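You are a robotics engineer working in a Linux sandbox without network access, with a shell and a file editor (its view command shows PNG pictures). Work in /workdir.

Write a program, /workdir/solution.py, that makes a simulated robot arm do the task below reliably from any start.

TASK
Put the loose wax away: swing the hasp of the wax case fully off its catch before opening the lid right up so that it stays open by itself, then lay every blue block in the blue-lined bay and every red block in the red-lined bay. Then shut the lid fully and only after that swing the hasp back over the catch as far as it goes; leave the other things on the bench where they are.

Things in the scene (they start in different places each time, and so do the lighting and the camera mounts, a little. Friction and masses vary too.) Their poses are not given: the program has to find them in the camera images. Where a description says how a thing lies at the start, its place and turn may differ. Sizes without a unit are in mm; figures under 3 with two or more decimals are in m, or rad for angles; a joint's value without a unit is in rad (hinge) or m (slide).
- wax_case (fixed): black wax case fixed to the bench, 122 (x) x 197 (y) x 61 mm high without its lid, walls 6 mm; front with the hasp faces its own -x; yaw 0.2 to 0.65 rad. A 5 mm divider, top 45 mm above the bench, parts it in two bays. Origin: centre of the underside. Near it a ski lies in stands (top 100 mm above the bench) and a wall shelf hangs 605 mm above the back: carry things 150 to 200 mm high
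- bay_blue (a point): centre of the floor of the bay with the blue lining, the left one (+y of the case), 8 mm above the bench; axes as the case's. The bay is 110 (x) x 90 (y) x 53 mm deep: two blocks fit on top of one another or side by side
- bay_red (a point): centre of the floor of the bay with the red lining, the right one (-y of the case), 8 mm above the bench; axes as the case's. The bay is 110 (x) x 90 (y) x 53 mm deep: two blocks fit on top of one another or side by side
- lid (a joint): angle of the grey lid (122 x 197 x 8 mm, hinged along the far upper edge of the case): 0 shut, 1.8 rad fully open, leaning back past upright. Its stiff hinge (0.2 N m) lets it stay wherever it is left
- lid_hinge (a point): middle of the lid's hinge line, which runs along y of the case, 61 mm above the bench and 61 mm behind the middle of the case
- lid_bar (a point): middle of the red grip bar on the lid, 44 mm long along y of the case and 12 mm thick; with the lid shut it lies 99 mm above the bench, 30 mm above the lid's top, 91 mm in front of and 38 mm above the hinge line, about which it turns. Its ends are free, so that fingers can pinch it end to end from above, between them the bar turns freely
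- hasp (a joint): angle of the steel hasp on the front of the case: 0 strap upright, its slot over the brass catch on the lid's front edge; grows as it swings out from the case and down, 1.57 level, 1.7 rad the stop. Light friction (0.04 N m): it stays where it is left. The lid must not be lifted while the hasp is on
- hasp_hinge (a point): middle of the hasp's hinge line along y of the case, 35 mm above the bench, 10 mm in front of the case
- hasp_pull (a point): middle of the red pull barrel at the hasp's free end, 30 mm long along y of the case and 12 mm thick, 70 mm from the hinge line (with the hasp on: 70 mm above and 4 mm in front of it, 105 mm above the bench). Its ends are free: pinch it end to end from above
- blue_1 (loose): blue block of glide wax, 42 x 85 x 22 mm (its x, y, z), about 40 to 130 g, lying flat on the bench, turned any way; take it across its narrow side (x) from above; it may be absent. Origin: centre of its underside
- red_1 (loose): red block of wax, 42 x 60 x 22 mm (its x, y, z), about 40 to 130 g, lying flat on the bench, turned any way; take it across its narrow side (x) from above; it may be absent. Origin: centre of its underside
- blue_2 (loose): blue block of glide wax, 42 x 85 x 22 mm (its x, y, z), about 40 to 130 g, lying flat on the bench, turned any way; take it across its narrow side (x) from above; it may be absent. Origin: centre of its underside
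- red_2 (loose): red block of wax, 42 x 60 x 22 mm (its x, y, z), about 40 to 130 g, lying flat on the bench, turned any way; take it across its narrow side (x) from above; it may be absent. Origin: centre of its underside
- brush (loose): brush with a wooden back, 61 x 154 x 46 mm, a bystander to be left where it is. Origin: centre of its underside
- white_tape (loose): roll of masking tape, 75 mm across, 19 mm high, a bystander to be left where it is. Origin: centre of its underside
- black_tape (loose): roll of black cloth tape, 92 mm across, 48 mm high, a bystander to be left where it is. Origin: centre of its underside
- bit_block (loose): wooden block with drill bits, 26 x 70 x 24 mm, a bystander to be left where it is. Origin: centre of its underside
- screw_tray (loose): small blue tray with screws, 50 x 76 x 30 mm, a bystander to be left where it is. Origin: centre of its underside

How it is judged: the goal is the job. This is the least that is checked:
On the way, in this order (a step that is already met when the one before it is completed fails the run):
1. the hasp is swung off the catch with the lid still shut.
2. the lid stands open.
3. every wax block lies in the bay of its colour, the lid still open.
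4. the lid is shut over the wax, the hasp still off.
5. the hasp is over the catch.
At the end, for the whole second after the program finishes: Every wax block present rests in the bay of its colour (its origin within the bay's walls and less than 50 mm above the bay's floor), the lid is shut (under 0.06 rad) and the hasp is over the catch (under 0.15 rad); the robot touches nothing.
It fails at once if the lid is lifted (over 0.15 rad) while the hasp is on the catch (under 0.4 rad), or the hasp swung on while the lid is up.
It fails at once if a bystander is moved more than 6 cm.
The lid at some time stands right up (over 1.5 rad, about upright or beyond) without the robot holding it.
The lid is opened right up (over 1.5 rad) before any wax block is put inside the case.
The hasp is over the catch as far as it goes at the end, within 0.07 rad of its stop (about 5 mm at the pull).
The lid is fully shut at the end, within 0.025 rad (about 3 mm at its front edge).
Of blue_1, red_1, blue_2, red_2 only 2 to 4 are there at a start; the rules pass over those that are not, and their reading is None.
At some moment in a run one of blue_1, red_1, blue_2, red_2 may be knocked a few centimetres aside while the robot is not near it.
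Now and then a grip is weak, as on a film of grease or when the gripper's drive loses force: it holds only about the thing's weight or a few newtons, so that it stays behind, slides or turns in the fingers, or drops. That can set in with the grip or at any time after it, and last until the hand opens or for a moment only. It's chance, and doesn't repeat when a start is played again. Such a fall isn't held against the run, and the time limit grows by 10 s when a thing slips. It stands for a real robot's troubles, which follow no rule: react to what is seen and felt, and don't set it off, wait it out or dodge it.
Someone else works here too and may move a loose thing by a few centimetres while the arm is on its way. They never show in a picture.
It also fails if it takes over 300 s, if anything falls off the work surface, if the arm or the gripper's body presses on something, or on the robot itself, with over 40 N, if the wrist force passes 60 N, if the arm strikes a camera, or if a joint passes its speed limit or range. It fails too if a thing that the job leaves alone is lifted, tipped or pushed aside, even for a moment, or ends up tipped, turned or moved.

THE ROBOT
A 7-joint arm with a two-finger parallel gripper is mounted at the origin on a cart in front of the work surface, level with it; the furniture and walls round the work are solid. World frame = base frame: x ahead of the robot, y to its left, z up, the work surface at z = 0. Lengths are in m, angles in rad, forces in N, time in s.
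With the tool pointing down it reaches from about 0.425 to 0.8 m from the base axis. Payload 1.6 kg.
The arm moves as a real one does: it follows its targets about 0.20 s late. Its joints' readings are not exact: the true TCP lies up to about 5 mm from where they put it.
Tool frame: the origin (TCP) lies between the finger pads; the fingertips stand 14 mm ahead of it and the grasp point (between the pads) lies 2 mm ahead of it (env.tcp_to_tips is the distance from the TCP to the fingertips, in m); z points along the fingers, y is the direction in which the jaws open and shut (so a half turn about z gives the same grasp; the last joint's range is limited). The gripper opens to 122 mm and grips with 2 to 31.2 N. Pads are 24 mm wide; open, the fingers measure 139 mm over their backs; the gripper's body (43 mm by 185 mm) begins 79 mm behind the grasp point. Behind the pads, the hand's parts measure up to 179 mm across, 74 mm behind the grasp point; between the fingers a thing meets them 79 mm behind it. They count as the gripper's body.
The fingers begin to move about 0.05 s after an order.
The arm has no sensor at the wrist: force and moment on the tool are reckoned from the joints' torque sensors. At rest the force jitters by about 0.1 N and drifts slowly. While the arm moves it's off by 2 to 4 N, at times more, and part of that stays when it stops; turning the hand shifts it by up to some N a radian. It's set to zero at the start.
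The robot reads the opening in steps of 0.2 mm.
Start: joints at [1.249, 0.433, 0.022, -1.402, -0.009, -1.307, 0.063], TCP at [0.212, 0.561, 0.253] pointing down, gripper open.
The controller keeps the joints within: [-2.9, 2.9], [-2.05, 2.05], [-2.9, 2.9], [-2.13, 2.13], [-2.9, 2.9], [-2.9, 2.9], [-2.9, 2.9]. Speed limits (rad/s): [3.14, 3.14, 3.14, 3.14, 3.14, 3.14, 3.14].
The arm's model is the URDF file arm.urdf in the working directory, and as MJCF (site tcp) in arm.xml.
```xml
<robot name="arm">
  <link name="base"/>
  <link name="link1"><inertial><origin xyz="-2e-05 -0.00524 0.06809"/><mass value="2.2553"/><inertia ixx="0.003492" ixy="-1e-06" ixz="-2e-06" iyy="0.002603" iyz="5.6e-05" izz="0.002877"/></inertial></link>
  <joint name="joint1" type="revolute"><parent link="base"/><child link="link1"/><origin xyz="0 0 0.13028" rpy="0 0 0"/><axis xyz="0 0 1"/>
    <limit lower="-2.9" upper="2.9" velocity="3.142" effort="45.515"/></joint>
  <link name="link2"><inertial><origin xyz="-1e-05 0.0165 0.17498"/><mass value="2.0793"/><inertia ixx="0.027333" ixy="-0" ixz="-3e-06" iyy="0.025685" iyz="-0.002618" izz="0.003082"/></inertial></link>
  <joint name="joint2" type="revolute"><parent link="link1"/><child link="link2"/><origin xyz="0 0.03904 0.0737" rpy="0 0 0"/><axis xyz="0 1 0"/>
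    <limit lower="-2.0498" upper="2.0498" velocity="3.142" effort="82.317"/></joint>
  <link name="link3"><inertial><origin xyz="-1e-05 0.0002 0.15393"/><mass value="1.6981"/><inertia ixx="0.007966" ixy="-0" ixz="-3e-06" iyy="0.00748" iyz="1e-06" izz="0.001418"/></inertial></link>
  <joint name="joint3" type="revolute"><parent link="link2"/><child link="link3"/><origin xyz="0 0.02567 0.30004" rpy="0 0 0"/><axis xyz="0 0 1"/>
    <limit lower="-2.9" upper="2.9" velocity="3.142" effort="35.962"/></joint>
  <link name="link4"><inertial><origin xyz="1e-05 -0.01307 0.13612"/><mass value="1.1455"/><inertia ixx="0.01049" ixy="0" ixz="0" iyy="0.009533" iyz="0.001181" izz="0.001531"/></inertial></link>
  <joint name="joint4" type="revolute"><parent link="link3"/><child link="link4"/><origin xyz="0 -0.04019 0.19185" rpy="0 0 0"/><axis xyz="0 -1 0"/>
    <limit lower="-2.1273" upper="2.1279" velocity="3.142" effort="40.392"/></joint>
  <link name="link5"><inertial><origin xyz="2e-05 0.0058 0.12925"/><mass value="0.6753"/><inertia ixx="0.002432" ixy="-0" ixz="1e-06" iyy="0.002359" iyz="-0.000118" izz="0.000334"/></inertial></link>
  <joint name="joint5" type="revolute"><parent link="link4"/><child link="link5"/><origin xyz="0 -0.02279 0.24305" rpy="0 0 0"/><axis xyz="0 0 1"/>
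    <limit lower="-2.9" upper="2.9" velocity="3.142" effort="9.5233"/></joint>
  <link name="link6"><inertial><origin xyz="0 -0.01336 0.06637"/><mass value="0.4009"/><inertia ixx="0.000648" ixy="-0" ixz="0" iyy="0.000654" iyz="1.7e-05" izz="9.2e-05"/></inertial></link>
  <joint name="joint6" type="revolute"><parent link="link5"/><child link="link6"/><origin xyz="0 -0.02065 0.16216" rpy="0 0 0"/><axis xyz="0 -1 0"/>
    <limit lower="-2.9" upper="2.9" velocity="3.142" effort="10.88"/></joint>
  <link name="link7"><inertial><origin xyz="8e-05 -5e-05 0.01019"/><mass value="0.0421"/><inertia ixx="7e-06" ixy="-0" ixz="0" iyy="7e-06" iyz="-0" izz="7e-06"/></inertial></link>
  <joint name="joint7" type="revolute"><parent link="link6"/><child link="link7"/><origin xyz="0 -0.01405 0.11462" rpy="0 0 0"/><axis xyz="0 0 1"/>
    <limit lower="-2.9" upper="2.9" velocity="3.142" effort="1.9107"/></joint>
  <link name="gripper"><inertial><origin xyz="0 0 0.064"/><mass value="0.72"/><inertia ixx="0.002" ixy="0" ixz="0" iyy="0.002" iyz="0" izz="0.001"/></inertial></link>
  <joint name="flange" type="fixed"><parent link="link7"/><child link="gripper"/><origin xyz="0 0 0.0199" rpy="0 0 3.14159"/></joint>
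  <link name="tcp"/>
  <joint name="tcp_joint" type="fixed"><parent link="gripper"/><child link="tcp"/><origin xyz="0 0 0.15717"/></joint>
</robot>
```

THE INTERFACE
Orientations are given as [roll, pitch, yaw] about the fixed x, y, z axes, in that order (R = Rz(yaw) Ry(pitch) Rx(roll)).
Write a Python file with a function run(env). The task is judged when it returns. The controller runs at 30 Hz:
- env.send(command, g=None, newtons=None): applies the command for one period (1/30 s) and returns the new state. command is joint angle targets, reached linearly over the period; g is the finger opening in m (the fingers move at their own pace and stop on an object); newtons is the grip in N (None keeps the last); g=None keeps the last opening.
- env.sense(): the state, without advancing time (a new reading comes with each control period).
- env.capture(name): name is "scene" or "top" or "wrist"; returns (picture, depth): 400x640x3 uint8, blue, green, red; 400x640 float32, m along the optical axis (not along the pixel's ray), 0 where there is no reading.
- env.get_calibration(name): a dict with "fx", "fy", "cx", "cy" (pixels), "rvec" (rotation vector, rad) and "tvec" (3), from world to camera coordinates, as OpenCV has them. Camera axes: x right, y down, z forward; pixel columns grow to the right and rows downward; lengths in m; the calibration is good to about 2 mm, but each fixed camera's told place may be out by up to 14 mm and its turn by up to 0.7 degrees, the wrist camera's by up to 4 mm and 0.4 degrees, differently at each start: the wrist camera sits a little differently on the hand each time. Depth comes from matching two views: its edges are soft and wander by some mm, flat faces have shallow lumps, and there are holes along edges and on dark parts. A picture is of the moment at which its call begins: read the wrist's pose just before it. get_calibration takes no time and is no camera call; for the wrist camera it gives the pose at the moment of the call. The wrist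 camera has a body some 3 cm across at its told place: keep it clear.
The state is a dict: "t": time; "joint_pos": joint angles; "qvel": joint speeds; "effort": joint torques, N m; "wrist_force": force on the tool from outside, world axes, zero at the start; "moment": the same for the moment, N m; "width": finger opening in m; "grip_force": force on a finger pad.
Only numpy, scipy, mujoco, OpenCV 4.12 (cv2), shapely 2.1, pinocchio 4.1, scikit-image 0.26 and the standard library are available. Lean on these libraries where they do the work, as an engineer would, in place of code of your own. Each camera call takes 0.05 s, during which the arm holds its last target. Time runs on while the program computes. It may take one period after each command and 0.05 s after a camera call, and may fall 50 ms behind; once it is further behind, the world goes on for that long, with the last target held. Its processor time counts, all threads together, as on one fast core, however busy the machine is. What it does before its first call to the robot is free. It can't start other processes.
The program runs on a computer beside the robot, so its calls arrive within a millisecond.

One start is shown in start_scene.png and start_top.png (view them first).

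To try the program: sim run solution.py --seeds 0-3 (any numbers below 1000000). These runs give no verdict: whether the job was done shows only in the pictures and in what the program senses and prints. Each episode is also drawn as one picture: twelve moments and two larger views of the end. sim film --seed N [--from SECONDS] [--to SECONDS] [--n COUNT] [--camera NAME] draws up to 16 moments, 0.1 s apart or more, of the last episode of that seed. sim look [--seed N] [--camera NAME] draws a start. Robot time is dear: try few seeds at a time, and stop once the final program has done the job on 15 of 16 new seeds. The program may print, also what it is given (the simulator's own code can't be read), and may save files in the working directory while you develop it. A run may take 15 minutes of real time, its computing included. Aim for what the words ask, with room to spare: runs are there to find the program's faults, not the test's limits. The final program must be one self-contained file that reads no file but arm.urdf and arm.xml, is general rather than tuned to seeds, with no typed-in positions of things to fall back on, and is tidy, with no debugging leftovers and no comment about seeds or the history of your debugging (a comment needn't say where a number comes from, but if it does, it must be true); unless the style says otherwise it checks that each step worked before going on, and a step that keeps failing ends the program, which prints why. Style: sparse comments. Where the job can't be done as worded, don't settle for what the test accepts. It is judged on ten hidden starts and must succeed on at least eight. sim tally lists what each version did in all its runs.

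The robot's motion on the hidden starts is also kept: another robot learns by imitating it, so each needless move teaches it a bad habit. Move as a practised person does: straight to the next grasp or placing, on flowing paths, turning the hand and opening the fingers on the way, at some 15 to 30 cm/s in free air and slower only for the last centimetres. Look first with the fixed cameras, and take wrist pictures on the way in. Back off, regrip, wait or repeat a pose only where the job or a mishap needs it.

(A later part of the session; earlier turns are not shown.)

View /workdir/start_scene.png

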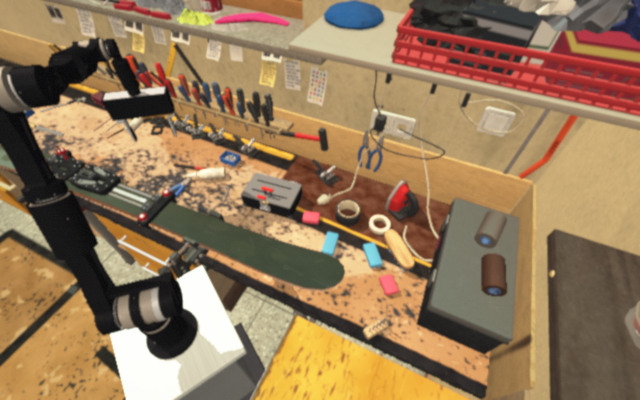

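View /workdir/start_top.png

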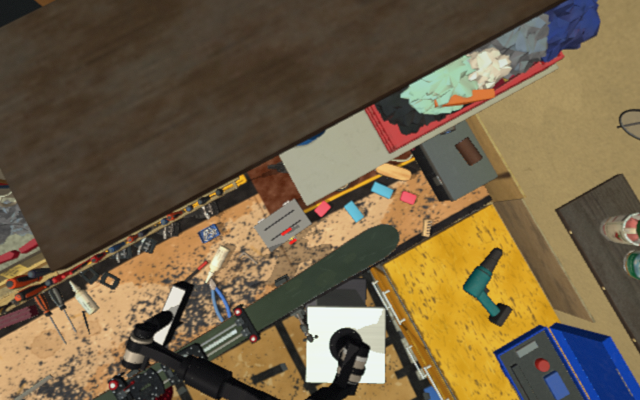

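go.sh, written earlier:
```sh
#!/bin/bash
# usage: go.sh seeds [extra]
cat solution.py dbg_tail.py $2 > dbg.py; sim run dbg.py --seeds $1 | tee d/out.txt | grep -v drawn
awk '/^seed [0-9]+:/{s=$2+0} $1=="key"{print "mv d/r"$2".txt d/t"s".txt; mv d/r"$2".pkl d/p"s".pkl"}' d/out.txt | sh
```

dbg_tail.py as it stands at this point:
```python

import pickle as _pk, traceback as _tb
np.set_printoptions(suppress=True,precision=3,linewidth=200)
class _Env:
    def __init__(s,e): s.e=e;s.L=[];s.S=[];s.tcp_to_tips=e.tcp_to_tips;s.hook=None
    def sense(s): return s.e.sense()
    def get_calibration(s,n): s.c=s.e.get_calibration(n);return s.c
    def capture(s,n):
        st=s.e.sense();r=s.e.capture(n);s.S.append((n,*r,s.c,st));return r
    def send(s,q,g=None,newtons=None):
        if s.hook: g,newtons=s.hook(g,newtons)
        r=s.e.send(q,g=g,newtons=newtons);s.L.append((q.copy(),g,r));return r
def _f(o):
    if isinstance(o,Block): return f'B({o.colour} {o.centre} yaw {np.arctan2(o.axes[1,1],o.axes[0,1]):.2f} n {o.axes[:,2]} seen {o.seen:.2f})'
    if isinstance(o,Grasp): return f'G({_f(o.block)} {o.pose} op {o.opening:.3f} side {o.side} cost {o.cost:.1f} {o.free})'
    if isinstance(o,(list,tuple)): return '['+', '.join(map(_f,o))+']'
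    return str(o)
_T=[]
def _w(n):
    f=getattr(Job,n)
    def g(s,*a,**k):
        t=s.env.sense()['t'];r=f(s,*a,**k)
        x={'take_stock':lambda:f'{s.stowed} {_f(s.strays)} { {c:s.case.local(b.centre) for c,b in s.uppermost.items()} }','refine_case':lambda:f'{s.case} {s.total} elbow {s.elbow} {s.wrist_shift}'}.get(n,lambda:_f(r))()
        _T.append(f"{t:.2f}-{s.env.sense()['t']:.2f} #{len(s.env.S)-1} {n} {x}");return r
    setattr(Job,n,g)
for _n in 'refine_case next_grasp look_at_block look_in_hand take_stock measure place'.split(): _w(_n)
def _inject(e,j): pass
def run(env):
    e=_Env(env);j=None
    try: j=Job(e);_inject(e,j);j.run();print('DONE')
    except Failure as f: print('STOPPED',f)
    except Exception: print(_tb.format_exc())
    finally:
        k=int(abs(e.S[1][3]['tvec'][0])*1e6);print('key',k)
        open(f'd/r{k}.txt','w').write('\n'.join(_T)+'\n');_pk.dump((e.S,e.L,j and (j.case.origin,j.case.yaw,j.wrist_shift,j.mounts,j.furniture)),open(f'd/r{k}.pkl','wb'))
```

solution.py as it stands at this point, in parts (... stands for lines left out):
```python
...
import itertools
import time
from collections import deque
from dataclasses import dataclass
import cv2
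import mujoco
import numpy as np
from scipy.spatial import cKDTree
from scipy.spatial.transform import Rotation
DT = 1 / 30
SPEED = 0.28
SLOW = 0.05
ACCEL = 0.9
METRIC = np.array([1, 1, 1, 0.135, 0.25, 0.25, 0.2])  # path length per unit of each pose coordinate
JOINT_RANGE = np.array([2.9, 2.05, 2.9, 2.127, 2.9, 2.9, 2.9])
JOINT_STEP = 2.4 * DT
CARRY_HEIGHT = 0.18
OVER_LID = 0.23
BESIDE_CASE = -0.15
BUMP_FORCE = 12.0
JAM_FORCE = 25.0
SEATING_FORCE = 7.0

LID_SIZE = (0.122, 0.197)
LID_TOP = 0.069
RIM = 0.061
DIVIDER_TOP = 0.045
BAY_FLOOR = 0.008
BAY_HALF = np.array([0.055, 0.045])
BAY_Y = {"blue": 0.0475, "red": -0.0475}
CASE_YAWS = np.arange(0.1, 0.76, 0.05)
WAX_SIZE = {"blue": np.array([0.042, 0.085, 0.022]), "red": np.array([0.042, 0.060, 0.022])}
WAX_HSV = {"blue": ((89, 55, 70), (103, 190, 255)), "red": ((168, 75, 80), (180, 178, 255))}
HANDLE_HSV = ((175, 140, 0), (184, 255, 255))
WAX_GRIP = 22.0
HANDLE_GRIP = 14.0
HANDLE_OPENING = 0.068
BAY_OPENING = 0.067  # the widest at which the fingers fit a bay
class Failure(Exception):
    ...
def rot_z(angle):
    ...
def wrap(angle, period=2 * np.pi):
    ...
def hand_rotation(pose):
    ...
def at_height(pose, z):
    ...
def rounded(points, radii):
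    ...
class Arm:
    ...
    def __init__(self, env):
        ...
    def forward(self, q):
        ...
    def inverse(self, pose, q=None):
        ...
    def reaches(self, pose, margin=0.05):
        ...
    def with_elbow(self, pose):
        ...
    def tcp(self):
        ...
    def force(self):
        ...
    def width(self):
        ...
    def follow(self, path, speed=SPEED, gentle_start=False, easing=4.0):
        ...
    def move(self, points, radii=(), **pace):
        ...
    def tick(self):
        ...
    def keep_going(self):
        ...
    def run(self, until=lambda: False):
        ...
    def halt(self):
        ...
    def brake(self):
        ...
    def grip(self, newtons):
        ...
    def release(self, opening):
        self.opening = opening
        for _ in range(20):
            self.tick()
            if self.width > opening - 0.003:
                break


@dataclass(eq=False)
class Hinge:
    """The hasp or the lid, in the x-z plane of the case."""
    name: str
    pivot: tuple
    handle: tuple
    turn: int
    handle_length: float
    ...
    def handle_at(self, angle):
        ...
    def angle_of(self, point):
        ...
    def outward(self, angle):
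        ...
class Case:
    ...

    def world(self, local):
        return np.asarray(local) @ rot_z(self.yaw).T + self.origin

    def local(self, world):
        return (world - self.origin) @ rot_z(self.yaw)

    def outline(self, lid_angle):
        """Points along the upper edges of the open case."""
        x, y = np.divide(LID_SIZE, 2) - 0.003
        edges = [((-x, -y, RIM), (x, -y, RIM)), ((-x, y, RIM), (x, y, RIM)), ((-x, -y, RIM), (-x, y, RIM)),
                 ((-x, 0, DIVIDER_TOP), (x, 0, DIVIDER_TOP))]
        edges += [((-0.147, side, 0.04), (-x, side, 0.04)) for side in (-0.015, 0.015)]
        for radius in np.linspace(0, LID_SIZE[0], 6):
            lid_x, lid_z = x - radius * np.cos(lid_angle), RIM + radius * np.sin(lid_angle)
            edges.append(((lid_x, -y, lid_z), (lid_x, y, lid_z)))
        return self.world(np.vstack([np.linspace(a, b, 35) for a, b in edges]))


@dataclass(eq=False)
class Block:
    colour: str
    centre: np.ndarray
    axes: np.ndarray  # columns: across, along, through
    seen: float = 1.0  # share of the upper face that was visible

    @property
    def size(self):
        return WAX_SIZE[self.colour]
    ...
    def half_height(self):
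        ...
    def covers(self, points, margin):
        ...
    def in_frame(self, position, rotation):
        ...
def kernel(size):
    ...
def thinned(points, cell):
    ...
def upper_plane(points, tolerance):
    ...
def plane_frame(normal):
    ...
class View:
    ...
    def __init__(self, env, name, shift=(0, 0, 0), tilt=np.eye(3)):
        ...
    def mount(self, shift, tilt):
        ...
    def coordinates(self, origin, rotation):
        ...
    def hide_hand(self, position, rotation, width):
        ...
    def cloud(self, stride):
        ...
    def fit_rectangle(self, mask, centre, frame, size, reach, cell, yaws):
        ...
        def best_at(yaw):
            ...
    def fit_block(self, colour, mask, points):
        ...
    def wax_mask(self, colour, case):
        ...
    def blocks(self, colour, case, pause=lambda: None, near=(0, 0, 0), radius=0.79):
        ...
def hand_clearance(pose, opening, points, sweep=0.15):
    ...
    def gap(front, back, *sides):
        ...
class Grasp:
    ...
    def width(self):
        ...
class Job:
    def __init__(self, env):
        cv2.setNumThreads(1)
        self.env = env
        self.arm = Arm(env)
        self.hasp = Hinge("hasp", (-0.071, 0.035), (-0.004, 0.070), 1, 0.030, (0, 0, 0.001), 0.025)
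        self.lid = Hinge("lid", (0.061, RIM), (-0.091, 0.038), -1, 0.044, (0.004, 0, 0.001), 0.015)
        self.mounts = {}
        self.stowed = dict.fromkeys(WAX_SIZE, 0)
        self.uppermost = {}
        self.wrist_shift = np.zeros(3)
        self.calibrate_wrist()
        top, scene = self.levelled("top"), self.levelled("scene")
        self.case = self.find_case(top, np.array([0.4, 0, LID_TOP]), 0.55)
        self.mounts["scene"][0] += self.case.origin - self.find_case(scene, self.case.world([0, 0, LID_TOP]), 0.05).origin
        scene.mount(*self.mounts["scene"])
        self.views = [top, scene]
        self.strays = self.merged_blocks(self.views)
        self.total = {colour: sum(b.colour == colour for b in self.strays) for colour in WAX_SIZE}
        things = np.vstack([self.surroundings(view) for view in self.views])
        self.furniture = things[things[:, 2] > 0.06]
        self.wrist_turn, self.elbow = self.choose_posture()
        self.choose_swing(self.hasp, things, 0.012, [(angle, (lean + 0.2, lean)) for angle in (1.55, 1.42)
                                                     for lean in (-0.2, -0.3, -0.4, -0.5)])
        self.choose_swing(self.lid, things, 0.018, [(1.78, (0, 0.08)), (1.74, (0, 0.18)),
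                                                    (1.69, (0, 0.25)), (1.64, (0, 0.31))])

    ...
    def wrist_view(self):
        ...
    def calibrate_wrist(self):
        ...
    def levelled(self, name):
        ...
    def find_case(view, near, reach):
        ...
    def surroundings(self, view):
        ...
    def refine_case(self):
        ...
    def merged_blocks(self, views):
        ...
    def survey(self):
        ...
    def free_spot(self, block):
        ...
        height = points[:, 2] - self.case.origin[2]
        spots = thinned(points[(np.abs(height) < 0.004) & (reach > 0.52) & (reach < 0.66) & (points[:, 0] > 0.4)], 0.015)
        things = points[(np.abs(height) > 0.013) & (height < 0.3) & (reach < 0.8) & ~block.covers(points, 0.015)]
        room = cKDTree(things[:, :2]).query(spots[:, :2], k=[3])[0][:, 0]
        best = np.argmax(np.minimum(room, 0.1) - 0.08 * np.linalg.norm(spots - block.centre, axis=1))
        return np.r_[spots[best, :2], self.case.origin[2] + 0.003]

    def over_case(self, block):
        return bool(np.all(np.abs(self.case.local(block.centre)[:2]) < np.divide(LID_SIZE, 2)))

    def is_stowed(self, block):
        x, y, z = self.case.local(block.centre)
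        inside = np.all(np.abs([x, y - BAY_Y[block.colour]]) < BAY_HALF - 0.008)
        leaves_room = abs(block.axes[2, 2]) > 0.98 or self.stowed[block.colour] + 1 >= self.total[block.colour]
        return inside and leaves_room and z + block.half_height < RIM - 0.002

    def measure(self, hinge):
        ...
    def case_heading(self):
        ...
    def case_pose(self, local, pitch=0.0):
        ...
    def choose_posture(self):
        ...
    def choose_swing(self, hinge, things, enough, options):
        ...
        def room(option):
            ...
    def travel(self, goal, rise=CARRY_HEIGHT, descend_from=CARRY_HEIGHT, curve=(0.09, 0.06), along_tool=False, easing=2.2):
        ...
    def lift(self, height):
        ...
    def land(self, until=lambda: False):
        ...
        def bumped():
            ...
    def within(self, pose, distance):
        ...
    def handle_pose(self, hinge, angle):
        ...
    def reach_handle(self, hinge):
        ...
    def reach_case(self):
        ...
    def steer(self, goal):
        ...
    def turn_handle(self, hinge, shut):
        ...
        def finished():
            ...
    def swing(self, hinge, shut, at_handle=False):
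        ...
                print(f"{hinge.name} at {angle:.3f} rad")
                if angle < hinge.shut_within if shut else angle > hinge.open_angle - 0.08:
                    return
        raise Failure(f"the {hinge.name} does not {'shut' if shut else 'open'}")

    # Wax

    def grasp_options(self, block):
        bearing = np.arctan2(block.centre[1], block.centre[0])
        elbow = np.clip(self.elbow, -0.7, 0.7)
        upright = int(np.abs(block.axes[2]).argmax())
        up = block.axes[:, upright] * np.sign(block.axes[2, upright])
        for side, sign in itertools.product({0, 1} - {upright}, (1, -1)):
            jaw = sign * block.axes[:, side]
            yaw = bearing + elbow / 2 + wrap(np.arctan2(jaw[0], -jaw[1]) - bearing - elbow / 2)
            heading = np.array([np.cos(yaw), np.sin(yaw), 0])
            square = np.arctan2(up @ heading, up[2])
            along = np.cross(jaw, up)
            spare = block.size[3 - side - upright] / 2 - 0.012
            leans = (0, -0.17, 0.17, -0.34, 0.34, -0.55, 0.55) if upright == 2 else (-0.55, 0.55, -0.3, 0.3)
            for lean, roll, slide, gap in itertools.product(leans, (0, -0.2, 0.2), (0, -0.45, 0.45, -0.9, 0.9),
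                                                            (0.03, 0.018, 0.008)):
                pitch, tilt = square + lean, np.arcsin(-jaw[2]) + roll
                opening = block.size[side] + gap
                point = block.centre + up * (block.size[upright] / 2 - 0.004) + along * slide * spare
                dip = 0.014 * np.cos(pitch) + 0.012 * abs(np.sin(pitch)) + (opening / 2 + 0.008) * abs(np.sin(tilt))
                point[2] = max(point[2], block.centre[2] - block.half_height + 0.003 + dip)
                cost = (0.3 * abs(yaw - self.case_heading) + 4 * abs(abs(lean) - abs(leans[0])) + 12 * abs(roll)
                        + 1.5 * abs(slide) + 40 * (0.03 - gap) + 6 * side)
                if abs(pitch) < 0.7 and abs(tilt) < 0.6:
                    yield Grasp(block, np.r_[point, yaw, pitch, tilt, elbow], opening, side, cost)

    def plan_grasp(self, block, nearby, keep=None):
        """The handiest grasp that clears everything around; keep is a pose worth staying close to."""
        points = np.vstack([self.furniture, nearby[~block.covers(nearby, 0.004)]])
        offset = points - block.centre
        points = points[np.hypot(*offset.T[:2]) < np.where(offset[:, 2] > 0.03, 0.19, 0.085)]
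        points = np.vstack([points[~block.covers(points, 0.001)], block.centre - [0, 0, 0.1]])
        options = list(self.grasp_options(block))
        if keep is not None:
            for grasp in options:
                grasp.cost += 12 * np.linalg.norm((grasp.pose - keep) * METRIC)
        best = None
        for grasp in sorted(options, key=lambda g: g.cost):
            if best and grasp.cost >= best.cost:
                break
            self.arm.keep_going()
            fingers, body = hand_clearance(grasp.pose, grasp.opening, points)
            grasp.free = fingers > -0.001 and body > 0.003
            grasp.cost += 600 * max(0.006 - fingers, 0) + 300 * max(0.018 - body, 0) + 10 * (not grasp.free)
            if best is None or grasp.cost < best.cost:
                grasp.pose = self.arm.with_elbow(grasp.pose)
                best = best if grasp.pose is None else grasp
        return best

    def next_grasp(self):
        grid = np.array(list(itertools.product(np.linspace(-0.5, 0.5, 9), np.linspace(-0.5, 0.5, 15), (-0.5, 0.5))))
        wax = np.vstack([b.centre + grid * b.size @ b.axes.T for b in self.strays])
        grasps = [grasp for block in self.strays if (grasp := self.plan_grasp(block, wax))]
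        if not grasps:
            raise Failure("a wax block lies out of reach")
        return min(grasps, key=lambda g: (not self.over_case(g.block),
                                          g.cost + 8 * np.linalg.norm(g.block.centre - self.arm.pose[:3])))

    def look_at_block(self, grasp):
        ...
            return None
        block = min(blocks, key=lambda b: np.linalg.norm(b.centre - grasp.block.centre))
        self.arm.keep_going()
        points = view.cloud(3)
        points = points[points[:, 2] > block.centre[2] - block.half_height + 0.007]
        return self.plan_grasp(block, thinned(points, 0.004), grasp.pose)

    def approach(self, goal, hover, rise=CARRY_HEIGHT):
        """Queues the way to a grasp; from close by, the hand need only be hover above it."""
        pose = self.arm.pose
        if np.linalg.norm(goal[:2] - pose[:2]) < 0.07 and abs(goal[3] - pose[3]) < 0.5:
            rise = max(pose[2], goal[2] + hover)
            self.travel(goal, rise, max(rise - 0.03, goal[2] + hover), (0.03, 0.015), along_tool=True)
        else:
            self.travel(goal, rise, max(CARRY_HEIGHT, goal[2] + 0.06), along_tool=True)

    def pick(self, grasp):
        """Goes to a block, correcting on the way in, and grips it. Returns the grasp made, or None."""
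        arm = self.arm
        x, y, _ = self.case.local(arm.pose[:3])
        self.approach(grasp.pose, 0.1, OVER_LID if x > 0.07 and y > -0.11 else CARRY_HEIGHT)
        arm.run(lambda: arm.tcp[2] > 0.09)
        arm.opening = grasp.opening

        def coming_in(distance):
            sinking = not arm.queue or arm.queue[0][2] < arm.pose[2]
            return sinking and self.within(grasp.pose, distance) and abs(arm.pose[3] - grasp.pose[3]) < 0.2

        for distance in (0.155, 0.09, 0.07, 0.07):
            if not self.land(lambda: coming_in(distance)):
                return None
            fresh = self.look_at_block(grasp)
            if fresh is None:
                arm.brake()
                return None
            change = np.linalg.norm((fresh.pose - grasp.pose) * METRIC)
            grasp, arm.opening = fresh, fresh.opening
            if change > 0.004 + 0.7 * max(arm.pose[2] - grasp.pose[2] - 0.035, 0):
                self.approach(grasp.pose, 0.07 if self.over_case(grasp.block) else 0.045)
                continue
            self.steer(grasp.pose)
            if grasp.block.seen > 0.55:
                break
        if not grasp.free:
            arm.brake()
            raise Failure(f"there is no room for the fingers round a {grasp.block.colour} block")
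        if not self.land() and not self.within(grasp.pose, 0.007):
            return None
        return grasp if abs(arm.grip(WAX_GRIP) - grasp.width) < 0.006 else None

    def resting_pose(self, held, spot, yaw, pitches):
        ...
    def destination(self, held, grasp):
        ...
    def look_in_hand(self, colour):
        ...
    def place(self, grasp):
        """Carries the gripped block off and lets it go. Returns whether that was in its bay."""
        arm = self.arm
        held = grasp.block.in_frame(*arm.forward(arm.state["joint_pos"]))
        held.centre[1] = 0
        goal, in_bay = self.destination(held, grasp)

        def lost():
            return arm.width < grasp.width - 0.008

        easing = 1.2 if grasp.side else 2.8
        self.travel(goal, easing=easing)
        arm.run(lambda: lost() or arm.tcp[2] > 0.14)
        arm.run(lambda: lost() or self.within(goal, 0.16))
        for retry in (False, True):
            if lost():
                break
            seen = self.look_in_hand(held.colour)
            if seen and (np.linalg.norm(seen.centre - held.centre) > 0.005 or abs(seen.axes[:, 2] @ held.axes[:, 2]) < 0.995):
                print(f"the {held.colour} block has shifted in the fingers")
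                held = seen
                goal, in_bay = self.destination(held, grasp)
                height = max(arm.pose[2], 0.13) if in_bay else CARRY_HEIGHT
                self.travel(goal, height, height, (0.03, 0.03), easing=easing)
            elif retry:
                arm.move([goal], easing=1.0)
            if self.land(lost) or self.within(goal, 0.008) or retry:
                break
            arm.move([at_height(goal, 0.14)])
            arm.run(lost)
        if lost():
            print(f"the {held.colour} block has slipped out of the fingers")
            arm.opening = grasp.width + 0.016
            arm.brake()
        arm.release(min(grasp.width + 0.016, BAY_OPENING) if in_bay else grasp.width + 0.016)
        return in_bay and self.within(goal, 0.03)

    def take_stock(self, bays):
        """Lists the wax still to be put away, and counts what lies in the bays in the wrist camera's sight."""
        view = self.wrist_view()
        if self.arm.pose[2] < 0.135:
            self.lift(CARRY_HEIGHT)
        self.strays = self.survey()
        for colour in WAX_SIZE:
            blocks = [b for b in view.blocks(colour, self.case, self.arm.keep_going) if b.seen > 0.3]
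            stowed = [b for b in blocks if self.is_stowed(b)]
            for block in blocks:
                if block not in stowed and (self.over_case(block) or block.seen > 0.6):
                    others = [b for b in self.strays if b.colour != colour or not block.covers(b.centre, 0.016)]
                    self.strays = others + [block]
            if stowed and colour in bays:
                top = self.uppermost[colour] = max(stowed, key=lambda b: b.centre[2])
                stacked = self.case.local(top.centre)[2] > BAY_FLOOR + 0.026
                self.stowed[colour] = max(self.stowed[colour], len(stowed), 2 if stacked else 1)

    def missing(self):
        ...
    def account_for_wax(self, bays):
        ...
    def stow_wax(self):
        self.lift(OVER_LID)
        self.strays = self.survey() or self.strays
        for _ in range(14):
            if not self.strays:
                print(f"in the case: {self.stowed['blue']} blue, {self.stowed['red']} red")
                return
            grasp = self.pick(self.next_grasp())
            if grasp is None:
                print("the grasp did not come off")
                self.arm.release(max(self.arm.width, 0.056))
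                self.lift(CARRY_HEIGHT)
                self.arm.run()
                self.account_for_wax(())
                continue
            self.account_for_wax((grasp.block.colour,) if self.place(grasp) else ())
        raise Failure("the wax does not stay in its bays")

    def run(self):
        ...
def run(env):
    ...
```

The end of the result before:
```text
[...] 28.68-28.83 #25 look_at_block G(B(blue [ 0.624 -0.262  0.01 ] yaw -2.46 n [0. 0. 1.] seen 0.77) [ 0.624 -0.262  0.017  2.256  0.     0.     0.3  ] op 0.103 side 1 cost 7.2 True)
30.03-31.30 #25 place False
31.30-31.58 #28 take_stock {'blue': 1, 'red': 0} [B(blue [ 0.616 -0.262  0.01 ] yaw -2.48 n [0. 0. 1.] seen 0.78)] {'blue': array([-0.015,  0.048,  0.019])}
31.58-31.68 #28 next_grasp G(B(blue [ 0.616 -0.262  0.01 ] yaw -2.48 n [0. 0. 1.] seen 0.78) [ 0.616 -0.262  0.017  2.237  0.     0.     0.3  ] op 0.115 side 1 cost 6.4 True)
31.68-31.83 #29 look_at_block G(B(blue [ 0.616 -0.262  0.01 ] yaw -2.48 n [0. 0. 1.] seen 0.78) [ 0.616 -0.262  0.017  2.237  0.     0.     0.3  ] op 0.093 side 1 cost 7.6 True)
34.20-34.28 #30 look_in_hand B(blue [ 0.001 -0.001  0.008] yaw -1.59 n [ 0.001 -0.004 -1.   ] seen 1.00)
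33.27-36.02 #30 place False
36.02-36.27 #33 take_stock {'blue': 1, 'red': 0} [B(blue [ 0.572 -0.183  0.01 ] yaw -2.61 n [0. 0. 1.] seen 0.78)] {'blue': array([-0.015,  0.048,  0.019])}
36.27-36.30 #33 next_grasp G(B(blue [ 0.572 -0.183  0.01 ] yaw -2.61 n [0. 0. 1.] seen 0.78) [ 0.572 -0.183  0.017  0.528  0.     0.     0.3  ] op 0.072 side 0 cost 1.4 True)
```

```bash
cd /workdir; python - <<'E'
exec(open('ed.py').read())
B("    def outline","@dataclass(eq=False)\nclass Block",'''    def outline(self, lid_angle):
        """Points along the upper edges of the open case."""
        edges = []
        for inset in (0, 0.006):
            x, y = np.divide(LID_SIZE, 2) - inset
            edges += [((-x, -y, RIM), (x, -y, RIM)), ((-x, y, RIM), (x, y, RIM)),
                      ((-x, -y, RIM), (-x, y, RIM)), ((x, -y, RIM), (x, y, RIM)),
                      ((-x, inset - 0.003, DIVIDER_TOP), (x, inset - 0.003, DIVIDER_TOP))]
        x, y = np.divide(LID_SIZE, 2)
        edges += [((-0.147, side, 0.04), (-x, side, 0.04)) for side in (-0.015, 0.015)]  # the lowered hasp
        for radius in np.linspace(0.02, LID_SIZE[0], 6):
            lid_x, lid_z = x - radius * np.cos(lid_angle), RIM + radius * np.sin(lid_angle)
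            edges.append(((lid_x, -y, lid_z), (lid_x, y, lid_z)))
        return self.world(np.vstack([np.linspace(a, b, 35) for a, b in edges]))


''')
B("    def grasp_options","    def plan_grasp",'''    def headings(self, block, side):
        """The (yaw, elbow) pairs in reach with which the jaws shut along one of the block's axes."""
        bearing = np.arctan2(block.centre[1], block.centre[0])
        middle = bearing + wrap(np.arctan2(block.axes[0, side], -block.axes[1, side]) - bearing, np.pi)
        elbow = self.elbow if self.near_case(block) else np.clip(self.elbow, -0.7, 0.7)
        for yaw in (middle - np.pi, middle, middle + np.pi):
            if abs(yaw - bearing) < 3.5:
                self.arm.keep_going()
                pose = self.arm.with_elbow(np.r_[block.centre + [0, 0, 0.1], yaw, 0, 0, elbow])
                if pose is not None or yaw == middle:
                    yield yaw, elbow if pose is None else pose[6]

    def grasp_options(self, block):
        upright = int(np.abs(block.axes[2]).argmax())
        up = block.axes[:, upright] * np.sign(block.axes[2, upright])
        underside = block.centre[2] - block.half_height
        leans = (0, 0.17, -0.17, 0.34, -0.34, 0.55, -0.55) if upright == 2 else (-0.55, 0.55, -0.3, 0.3)
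        for side in {0, 1} - {upright}:
            third = 3 - side - upright
            play = block.axes[:, third] * (block.size[third] / 2 - 0.012)
            awkward = 7 if block.size[side] > BAY_OPENING else 3.5 * side
            for yaw, elbow in self.headings(block, side):
                ahead, left, high = up @ rot_z(yaw)
                square = np.arctan2(ahead, high), -np.arcsin(left)
                detour = 0.3 * abs(yaw - self.case_heading) + abs(elbow - self.elbow)
                for lean, tip, slide, gap in itertools.product(leans, (0, -0.2, 0.2), (0, -0.45, 0.45, -0.9, 0.9),
                                                               (0.03, 0.018, 0.008)):
                    pitch, roll, opening = square[0] + lean, square[1] + tip, block.size[side] + gap
                    if abs(pitch) > 0.7 or abs(roll) > 0.6:
                        continue
                    x, y, z = block.centre + up * (block.size[upright] / 2 - 0.004) + play * slide
                    dip = 0.014 + 0.011 * abs(pitch) + (opening / 2 + 0.008) * abs(roll)  # of the lowest fingertip
                    shallow = max(underside + 0.002 + dip - z, 0)
                    cost = (awkward + detour + 4 * abs(abs(lean) - abs(leans[0])) + 10 * abs(tip)
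                            + 1.5 * abs(slide) + 40 * (0.03 - gap) + 200 * shallow)
                    yield Grasp(block, np.array([x, y, z + shallow, yaw, pitch, roll, elbow]), opening, side, cost)

''')
R('''            grasp.free = fingers > -0.001 and body > 0.003
''','''            x, y, z = ((apart - grasp.pose[:3]) @ hand_rotation(grasp.pose)).T
            between = np.sum((np.abs(x) < 0.012) & (np.abs(y) < grasp.opening / 2) & (z < 0.012))
            grasp.free = fingers > -0.001 and body > 0.003 and between < 3
''')
R("        options = list(self.grasp_options","        apart = points[~block.covers(points, 0.007)]\n        options = list(self.grasp_options")
R("+ 10 * (not grasp.free)","+ 15 * (not grasp.free)")
R("    def is_stowed",'''    def near_case(self, block):
        return bool(np.all(np.abs(self.case.local(block.centre)[:2]) < np.divide(LID_SIZE, 2) + 0.06))

    def is_stowed''')
B("    def over_case","    def is_stowed",'''    def over_case(self, block, margin=0.0):
        return bool(np.all(np.abs(self.case.local(block.centre)[:2]) < np.divide(LID_SIZE, 2) + margin))

''')
R("self.near_case(block)","self.over_case(block, 0.06)")
B("    def approach","    def pick",'''    def approach(self, grasp, hover, rise=CARRY_HEIGHT):
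        """Queues the way to a grasp; from close by, the hand need only be hover above it."""
        pose, goal = self.arm.pose, grasp.pose
        by_case = self.over_case(grasp.block, 0.06)
        easing = 1.1 if by_case or grasp.opening < grasp.width + 0.015 else 2.2
        if np.linalg.norm(goal[:2] - pose[:2]) < 0.07 and abs(goal[3] - pose[3]) < 0.5:
            lowest = max(goal[2] + hover, RIM + 0.04 if by_case else 0)
            rise = max(pose[2], lowest)
            self.travel(goal, rise, max(rise - 0.03, lowest), (0.03, 0.015), along_tool=True, easing=easing)
        else:
            self.travel(goal, rise, max(CARRY_HEIGHT, goal[2] + 0.06), along_tool=True, easing=easing)

''')
R("self.approach(grasp.pose, 0.1,","self.approach(grasp, 0.1,");R("self.approach(grasp.pose, 0.07 if self.over_case(grasp.block) else 0.045)","self.approach(grasp, 0.045)")
R('''            self.steer(grasp.pose)
''','''            self.steer(grasp.pose)
            if grasp.opening < grasp.width + 0.015:
                arm.follow(list(arm.queue), easing=1.1)
''')
R('''            grasp, arm.opening = fresh, fresh.opening
''','''            if not fresh.free:
                print(f"there is no room for the fingers round the {fresh.block.colour} block")
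                return None
            grasp, arm.opening = fresh, fresh.opening
''')
B("        if not grasp.free:\n            arm.brake()","        if not self.land() and","")
R('''            if fresh is None:
                arm.brake()
''','''            if fresh is None:
''')
R('''            arm.opening = grasp.width + 0.016
            arm.brake()
        arm.release(min(grasp.width + 0.016, BAY_OPENING) if in_bay else grasp.width + 0.016)
        return in_bay and self.within(goal, 0.03)
''','''            arm.opening = grasp.width + 0.016
            arm.pull_up(LOOK_HEIGHT)
            return False
        arm.release(min(grasp.width + 0.016, BAY_OPENING) if in_bay else grasp.width + 0.016)
        return in_bay
''')
B("    def brake","    def grip",'''    def pull_up(self, height):
        """Leaves the queued path a little further on and comes to rest, no lower than the height."""
        ahead = self.queue[min(3, len(self.queue) - 1)] if self.queue else self.pose
        self.move([at_height(ahead, max(ahead[2], height))], easing=8.0)
        self.run()

''')
R("OVER_LID = 0.23\n","OVER_LID = 0.23\nLOOK_HEIGHT = 0.14\n")
R("if self.arm.pose[2] < 0.135:","if self.arm.pose[2] < LOOK_HEIGHT - 0.005:")
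R("easing = 1.2 if grasp.side else 2.8","easing = 1.1 if grasp.side else 2.2")
R('''                self.arm.release(max(self.arm.width, 0.056))
                self.lift(CARRY_HEIGHT)
                self.arm.run()
''','''                self.missed.append(planned.block)
                if len(self.missed) == 5:
                    raise Failure(f"a {planned.block.colour} block cannot be gripped")
                self.arm.release(max(self.arm.width + 0.004, 0.05) if self.arm.opening == 0 else self.arm.opening)
                self.arm.pull_up(CARRY_HEIGHT)
''')
R("            grasp = self.pick(self.next_grasp())","            planned = self.next_grasp()\n            grasp = self.pick(planned)")
R("        self.uppermost = {}","        self.uppermost = {}\n        self.missed = []")
R('''(not self.over_case(g.block),
''','''(sum(b.covers(g.block.centre, 0.01) for b in self.missed), not self.over_case(g.block),
''')
W()
E
sed -i 's/_pk.dump((e.S,/_pk.dump((e.S[:34],/' dbg_tail.py
time ./go.sh 7,32,30,5,23,28 inj.py
```

```text
seed 7: ran (39.63 s, 0.05 s of it while the program computed)
  peaks (forces smoothed over 0.04 s; joint_speed as a share of its limit): {'wrist_N': 10.99, 'joint_speed': 0.55}
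  printed:
    drop at -0.1
    hasp at 1.560 rad
    lid at 1.783 rad
    dropped at 15.9 [-0.016 -0.093  0.182]
    the blue block has slipped out of the fingers
    in the case: 2 blue, 0 red
    lid at -0.009 rad
    hasp at -0.040 rad
    DONE
    key 112791
seed 32: ran (45.77 s, 0.05 s of it while the program computed)
  peaks (forces smoothed over 0.04 s; joint_speed as a share of its limit): {'wrist_N': 9.37, 'joint_speed': 0.65}; upsets: ['blue_2 knocked at 25.4 s']
  printed:
    drop at -0.19
    hasp at 1.540 rad
    lid at 1.775 rad
    dropped at 15.4 [-0.025 -0.186  0.18 ]
    the red block has slipped out of the fingers
    in the case: 1 blue, 1 red
    lid at 0.003 rad
    hasp at -0.030 rad
    DONE
    key 147129
seed 30: stopped at 34.90 s: the force at the wrist passed 60 N (34.9 s)
  peaks (forces smoothed over 0.04 s; joint_speed as a share of its limit): {'wrist_N': 60.2, 'joint_speed': 0.65}
  printed:
    drop at -0.07
    hasp at 1.370 rad
    hasp at 1.550 rad
    lid at 1.799 rad
    dropped at 18.6667 [-0.023 -0.064  0.184]
    the blue block has slipped out of the fingers
    the grasp did not come off
    there is no room for the fingers round the blue block
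    the grasp did not come off
    key 117805
seed 5: ran (40.82 s, 0.1 s of it while the program computed)
  peaks (forces smoothed over 0.04 s; joint_speed as a share of its limit): {'wrist_N': 8.82, 'joint_speed': 0.53}
  printed:
    drop at -0.1
    hasp at 1.540 rad
    lid at 1.778 rad
    dropped at 14.4 [-0.024 -0.092  0.183]
    the blue block has slipped out of the fingers
    in the case: 2 blue, 0 red
    lid at 0.001 rad
    hasp at -0.030 rad
    DONE
    key 143412
seed 23: ran (36.18 s)
  peaks (forces smoothed over 0.04 s; joint_speed as a share of its limit): {'wrist_N': 12.14, 'joint_speed': 0.56}; upsets: ['blue_1 was moved 27 mm at 11.1 s']
  printed:
    drop at -0.07
    hasp at 1.550 rad
    lid at 1.779 rad
    dropped at 14.1333 [-0.004 -0.069  0.164]
    the red block has slipped out of the fingers
    in the case: 1 blue, 1 red
    lid at -0.005 rad
    hasp at -0.040 rad
    DONE
    key 94484
seed 28: ran (37.72 s)
  peaks (forces smoothed over 0.04 s; joint_speed as a share of its limit): {'wrist_N': 11.75, 'joint_speed': 0.59}
  printed:
    drop at -0.1
    hasp at 1.530 rad
    lid at 1.662 rad
    dropped at 16.1167 [-0.013 -0.094  0.182]
    the red block has slipped out of the fingers
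    in the case: 0 blue, 2 red
    lid at 0.010 rad
    hasp at -0.030 rad
    DONE
    key 133436
6 run

real	1m27.239s
user	0m0.054s
sys	0m0.019s
```

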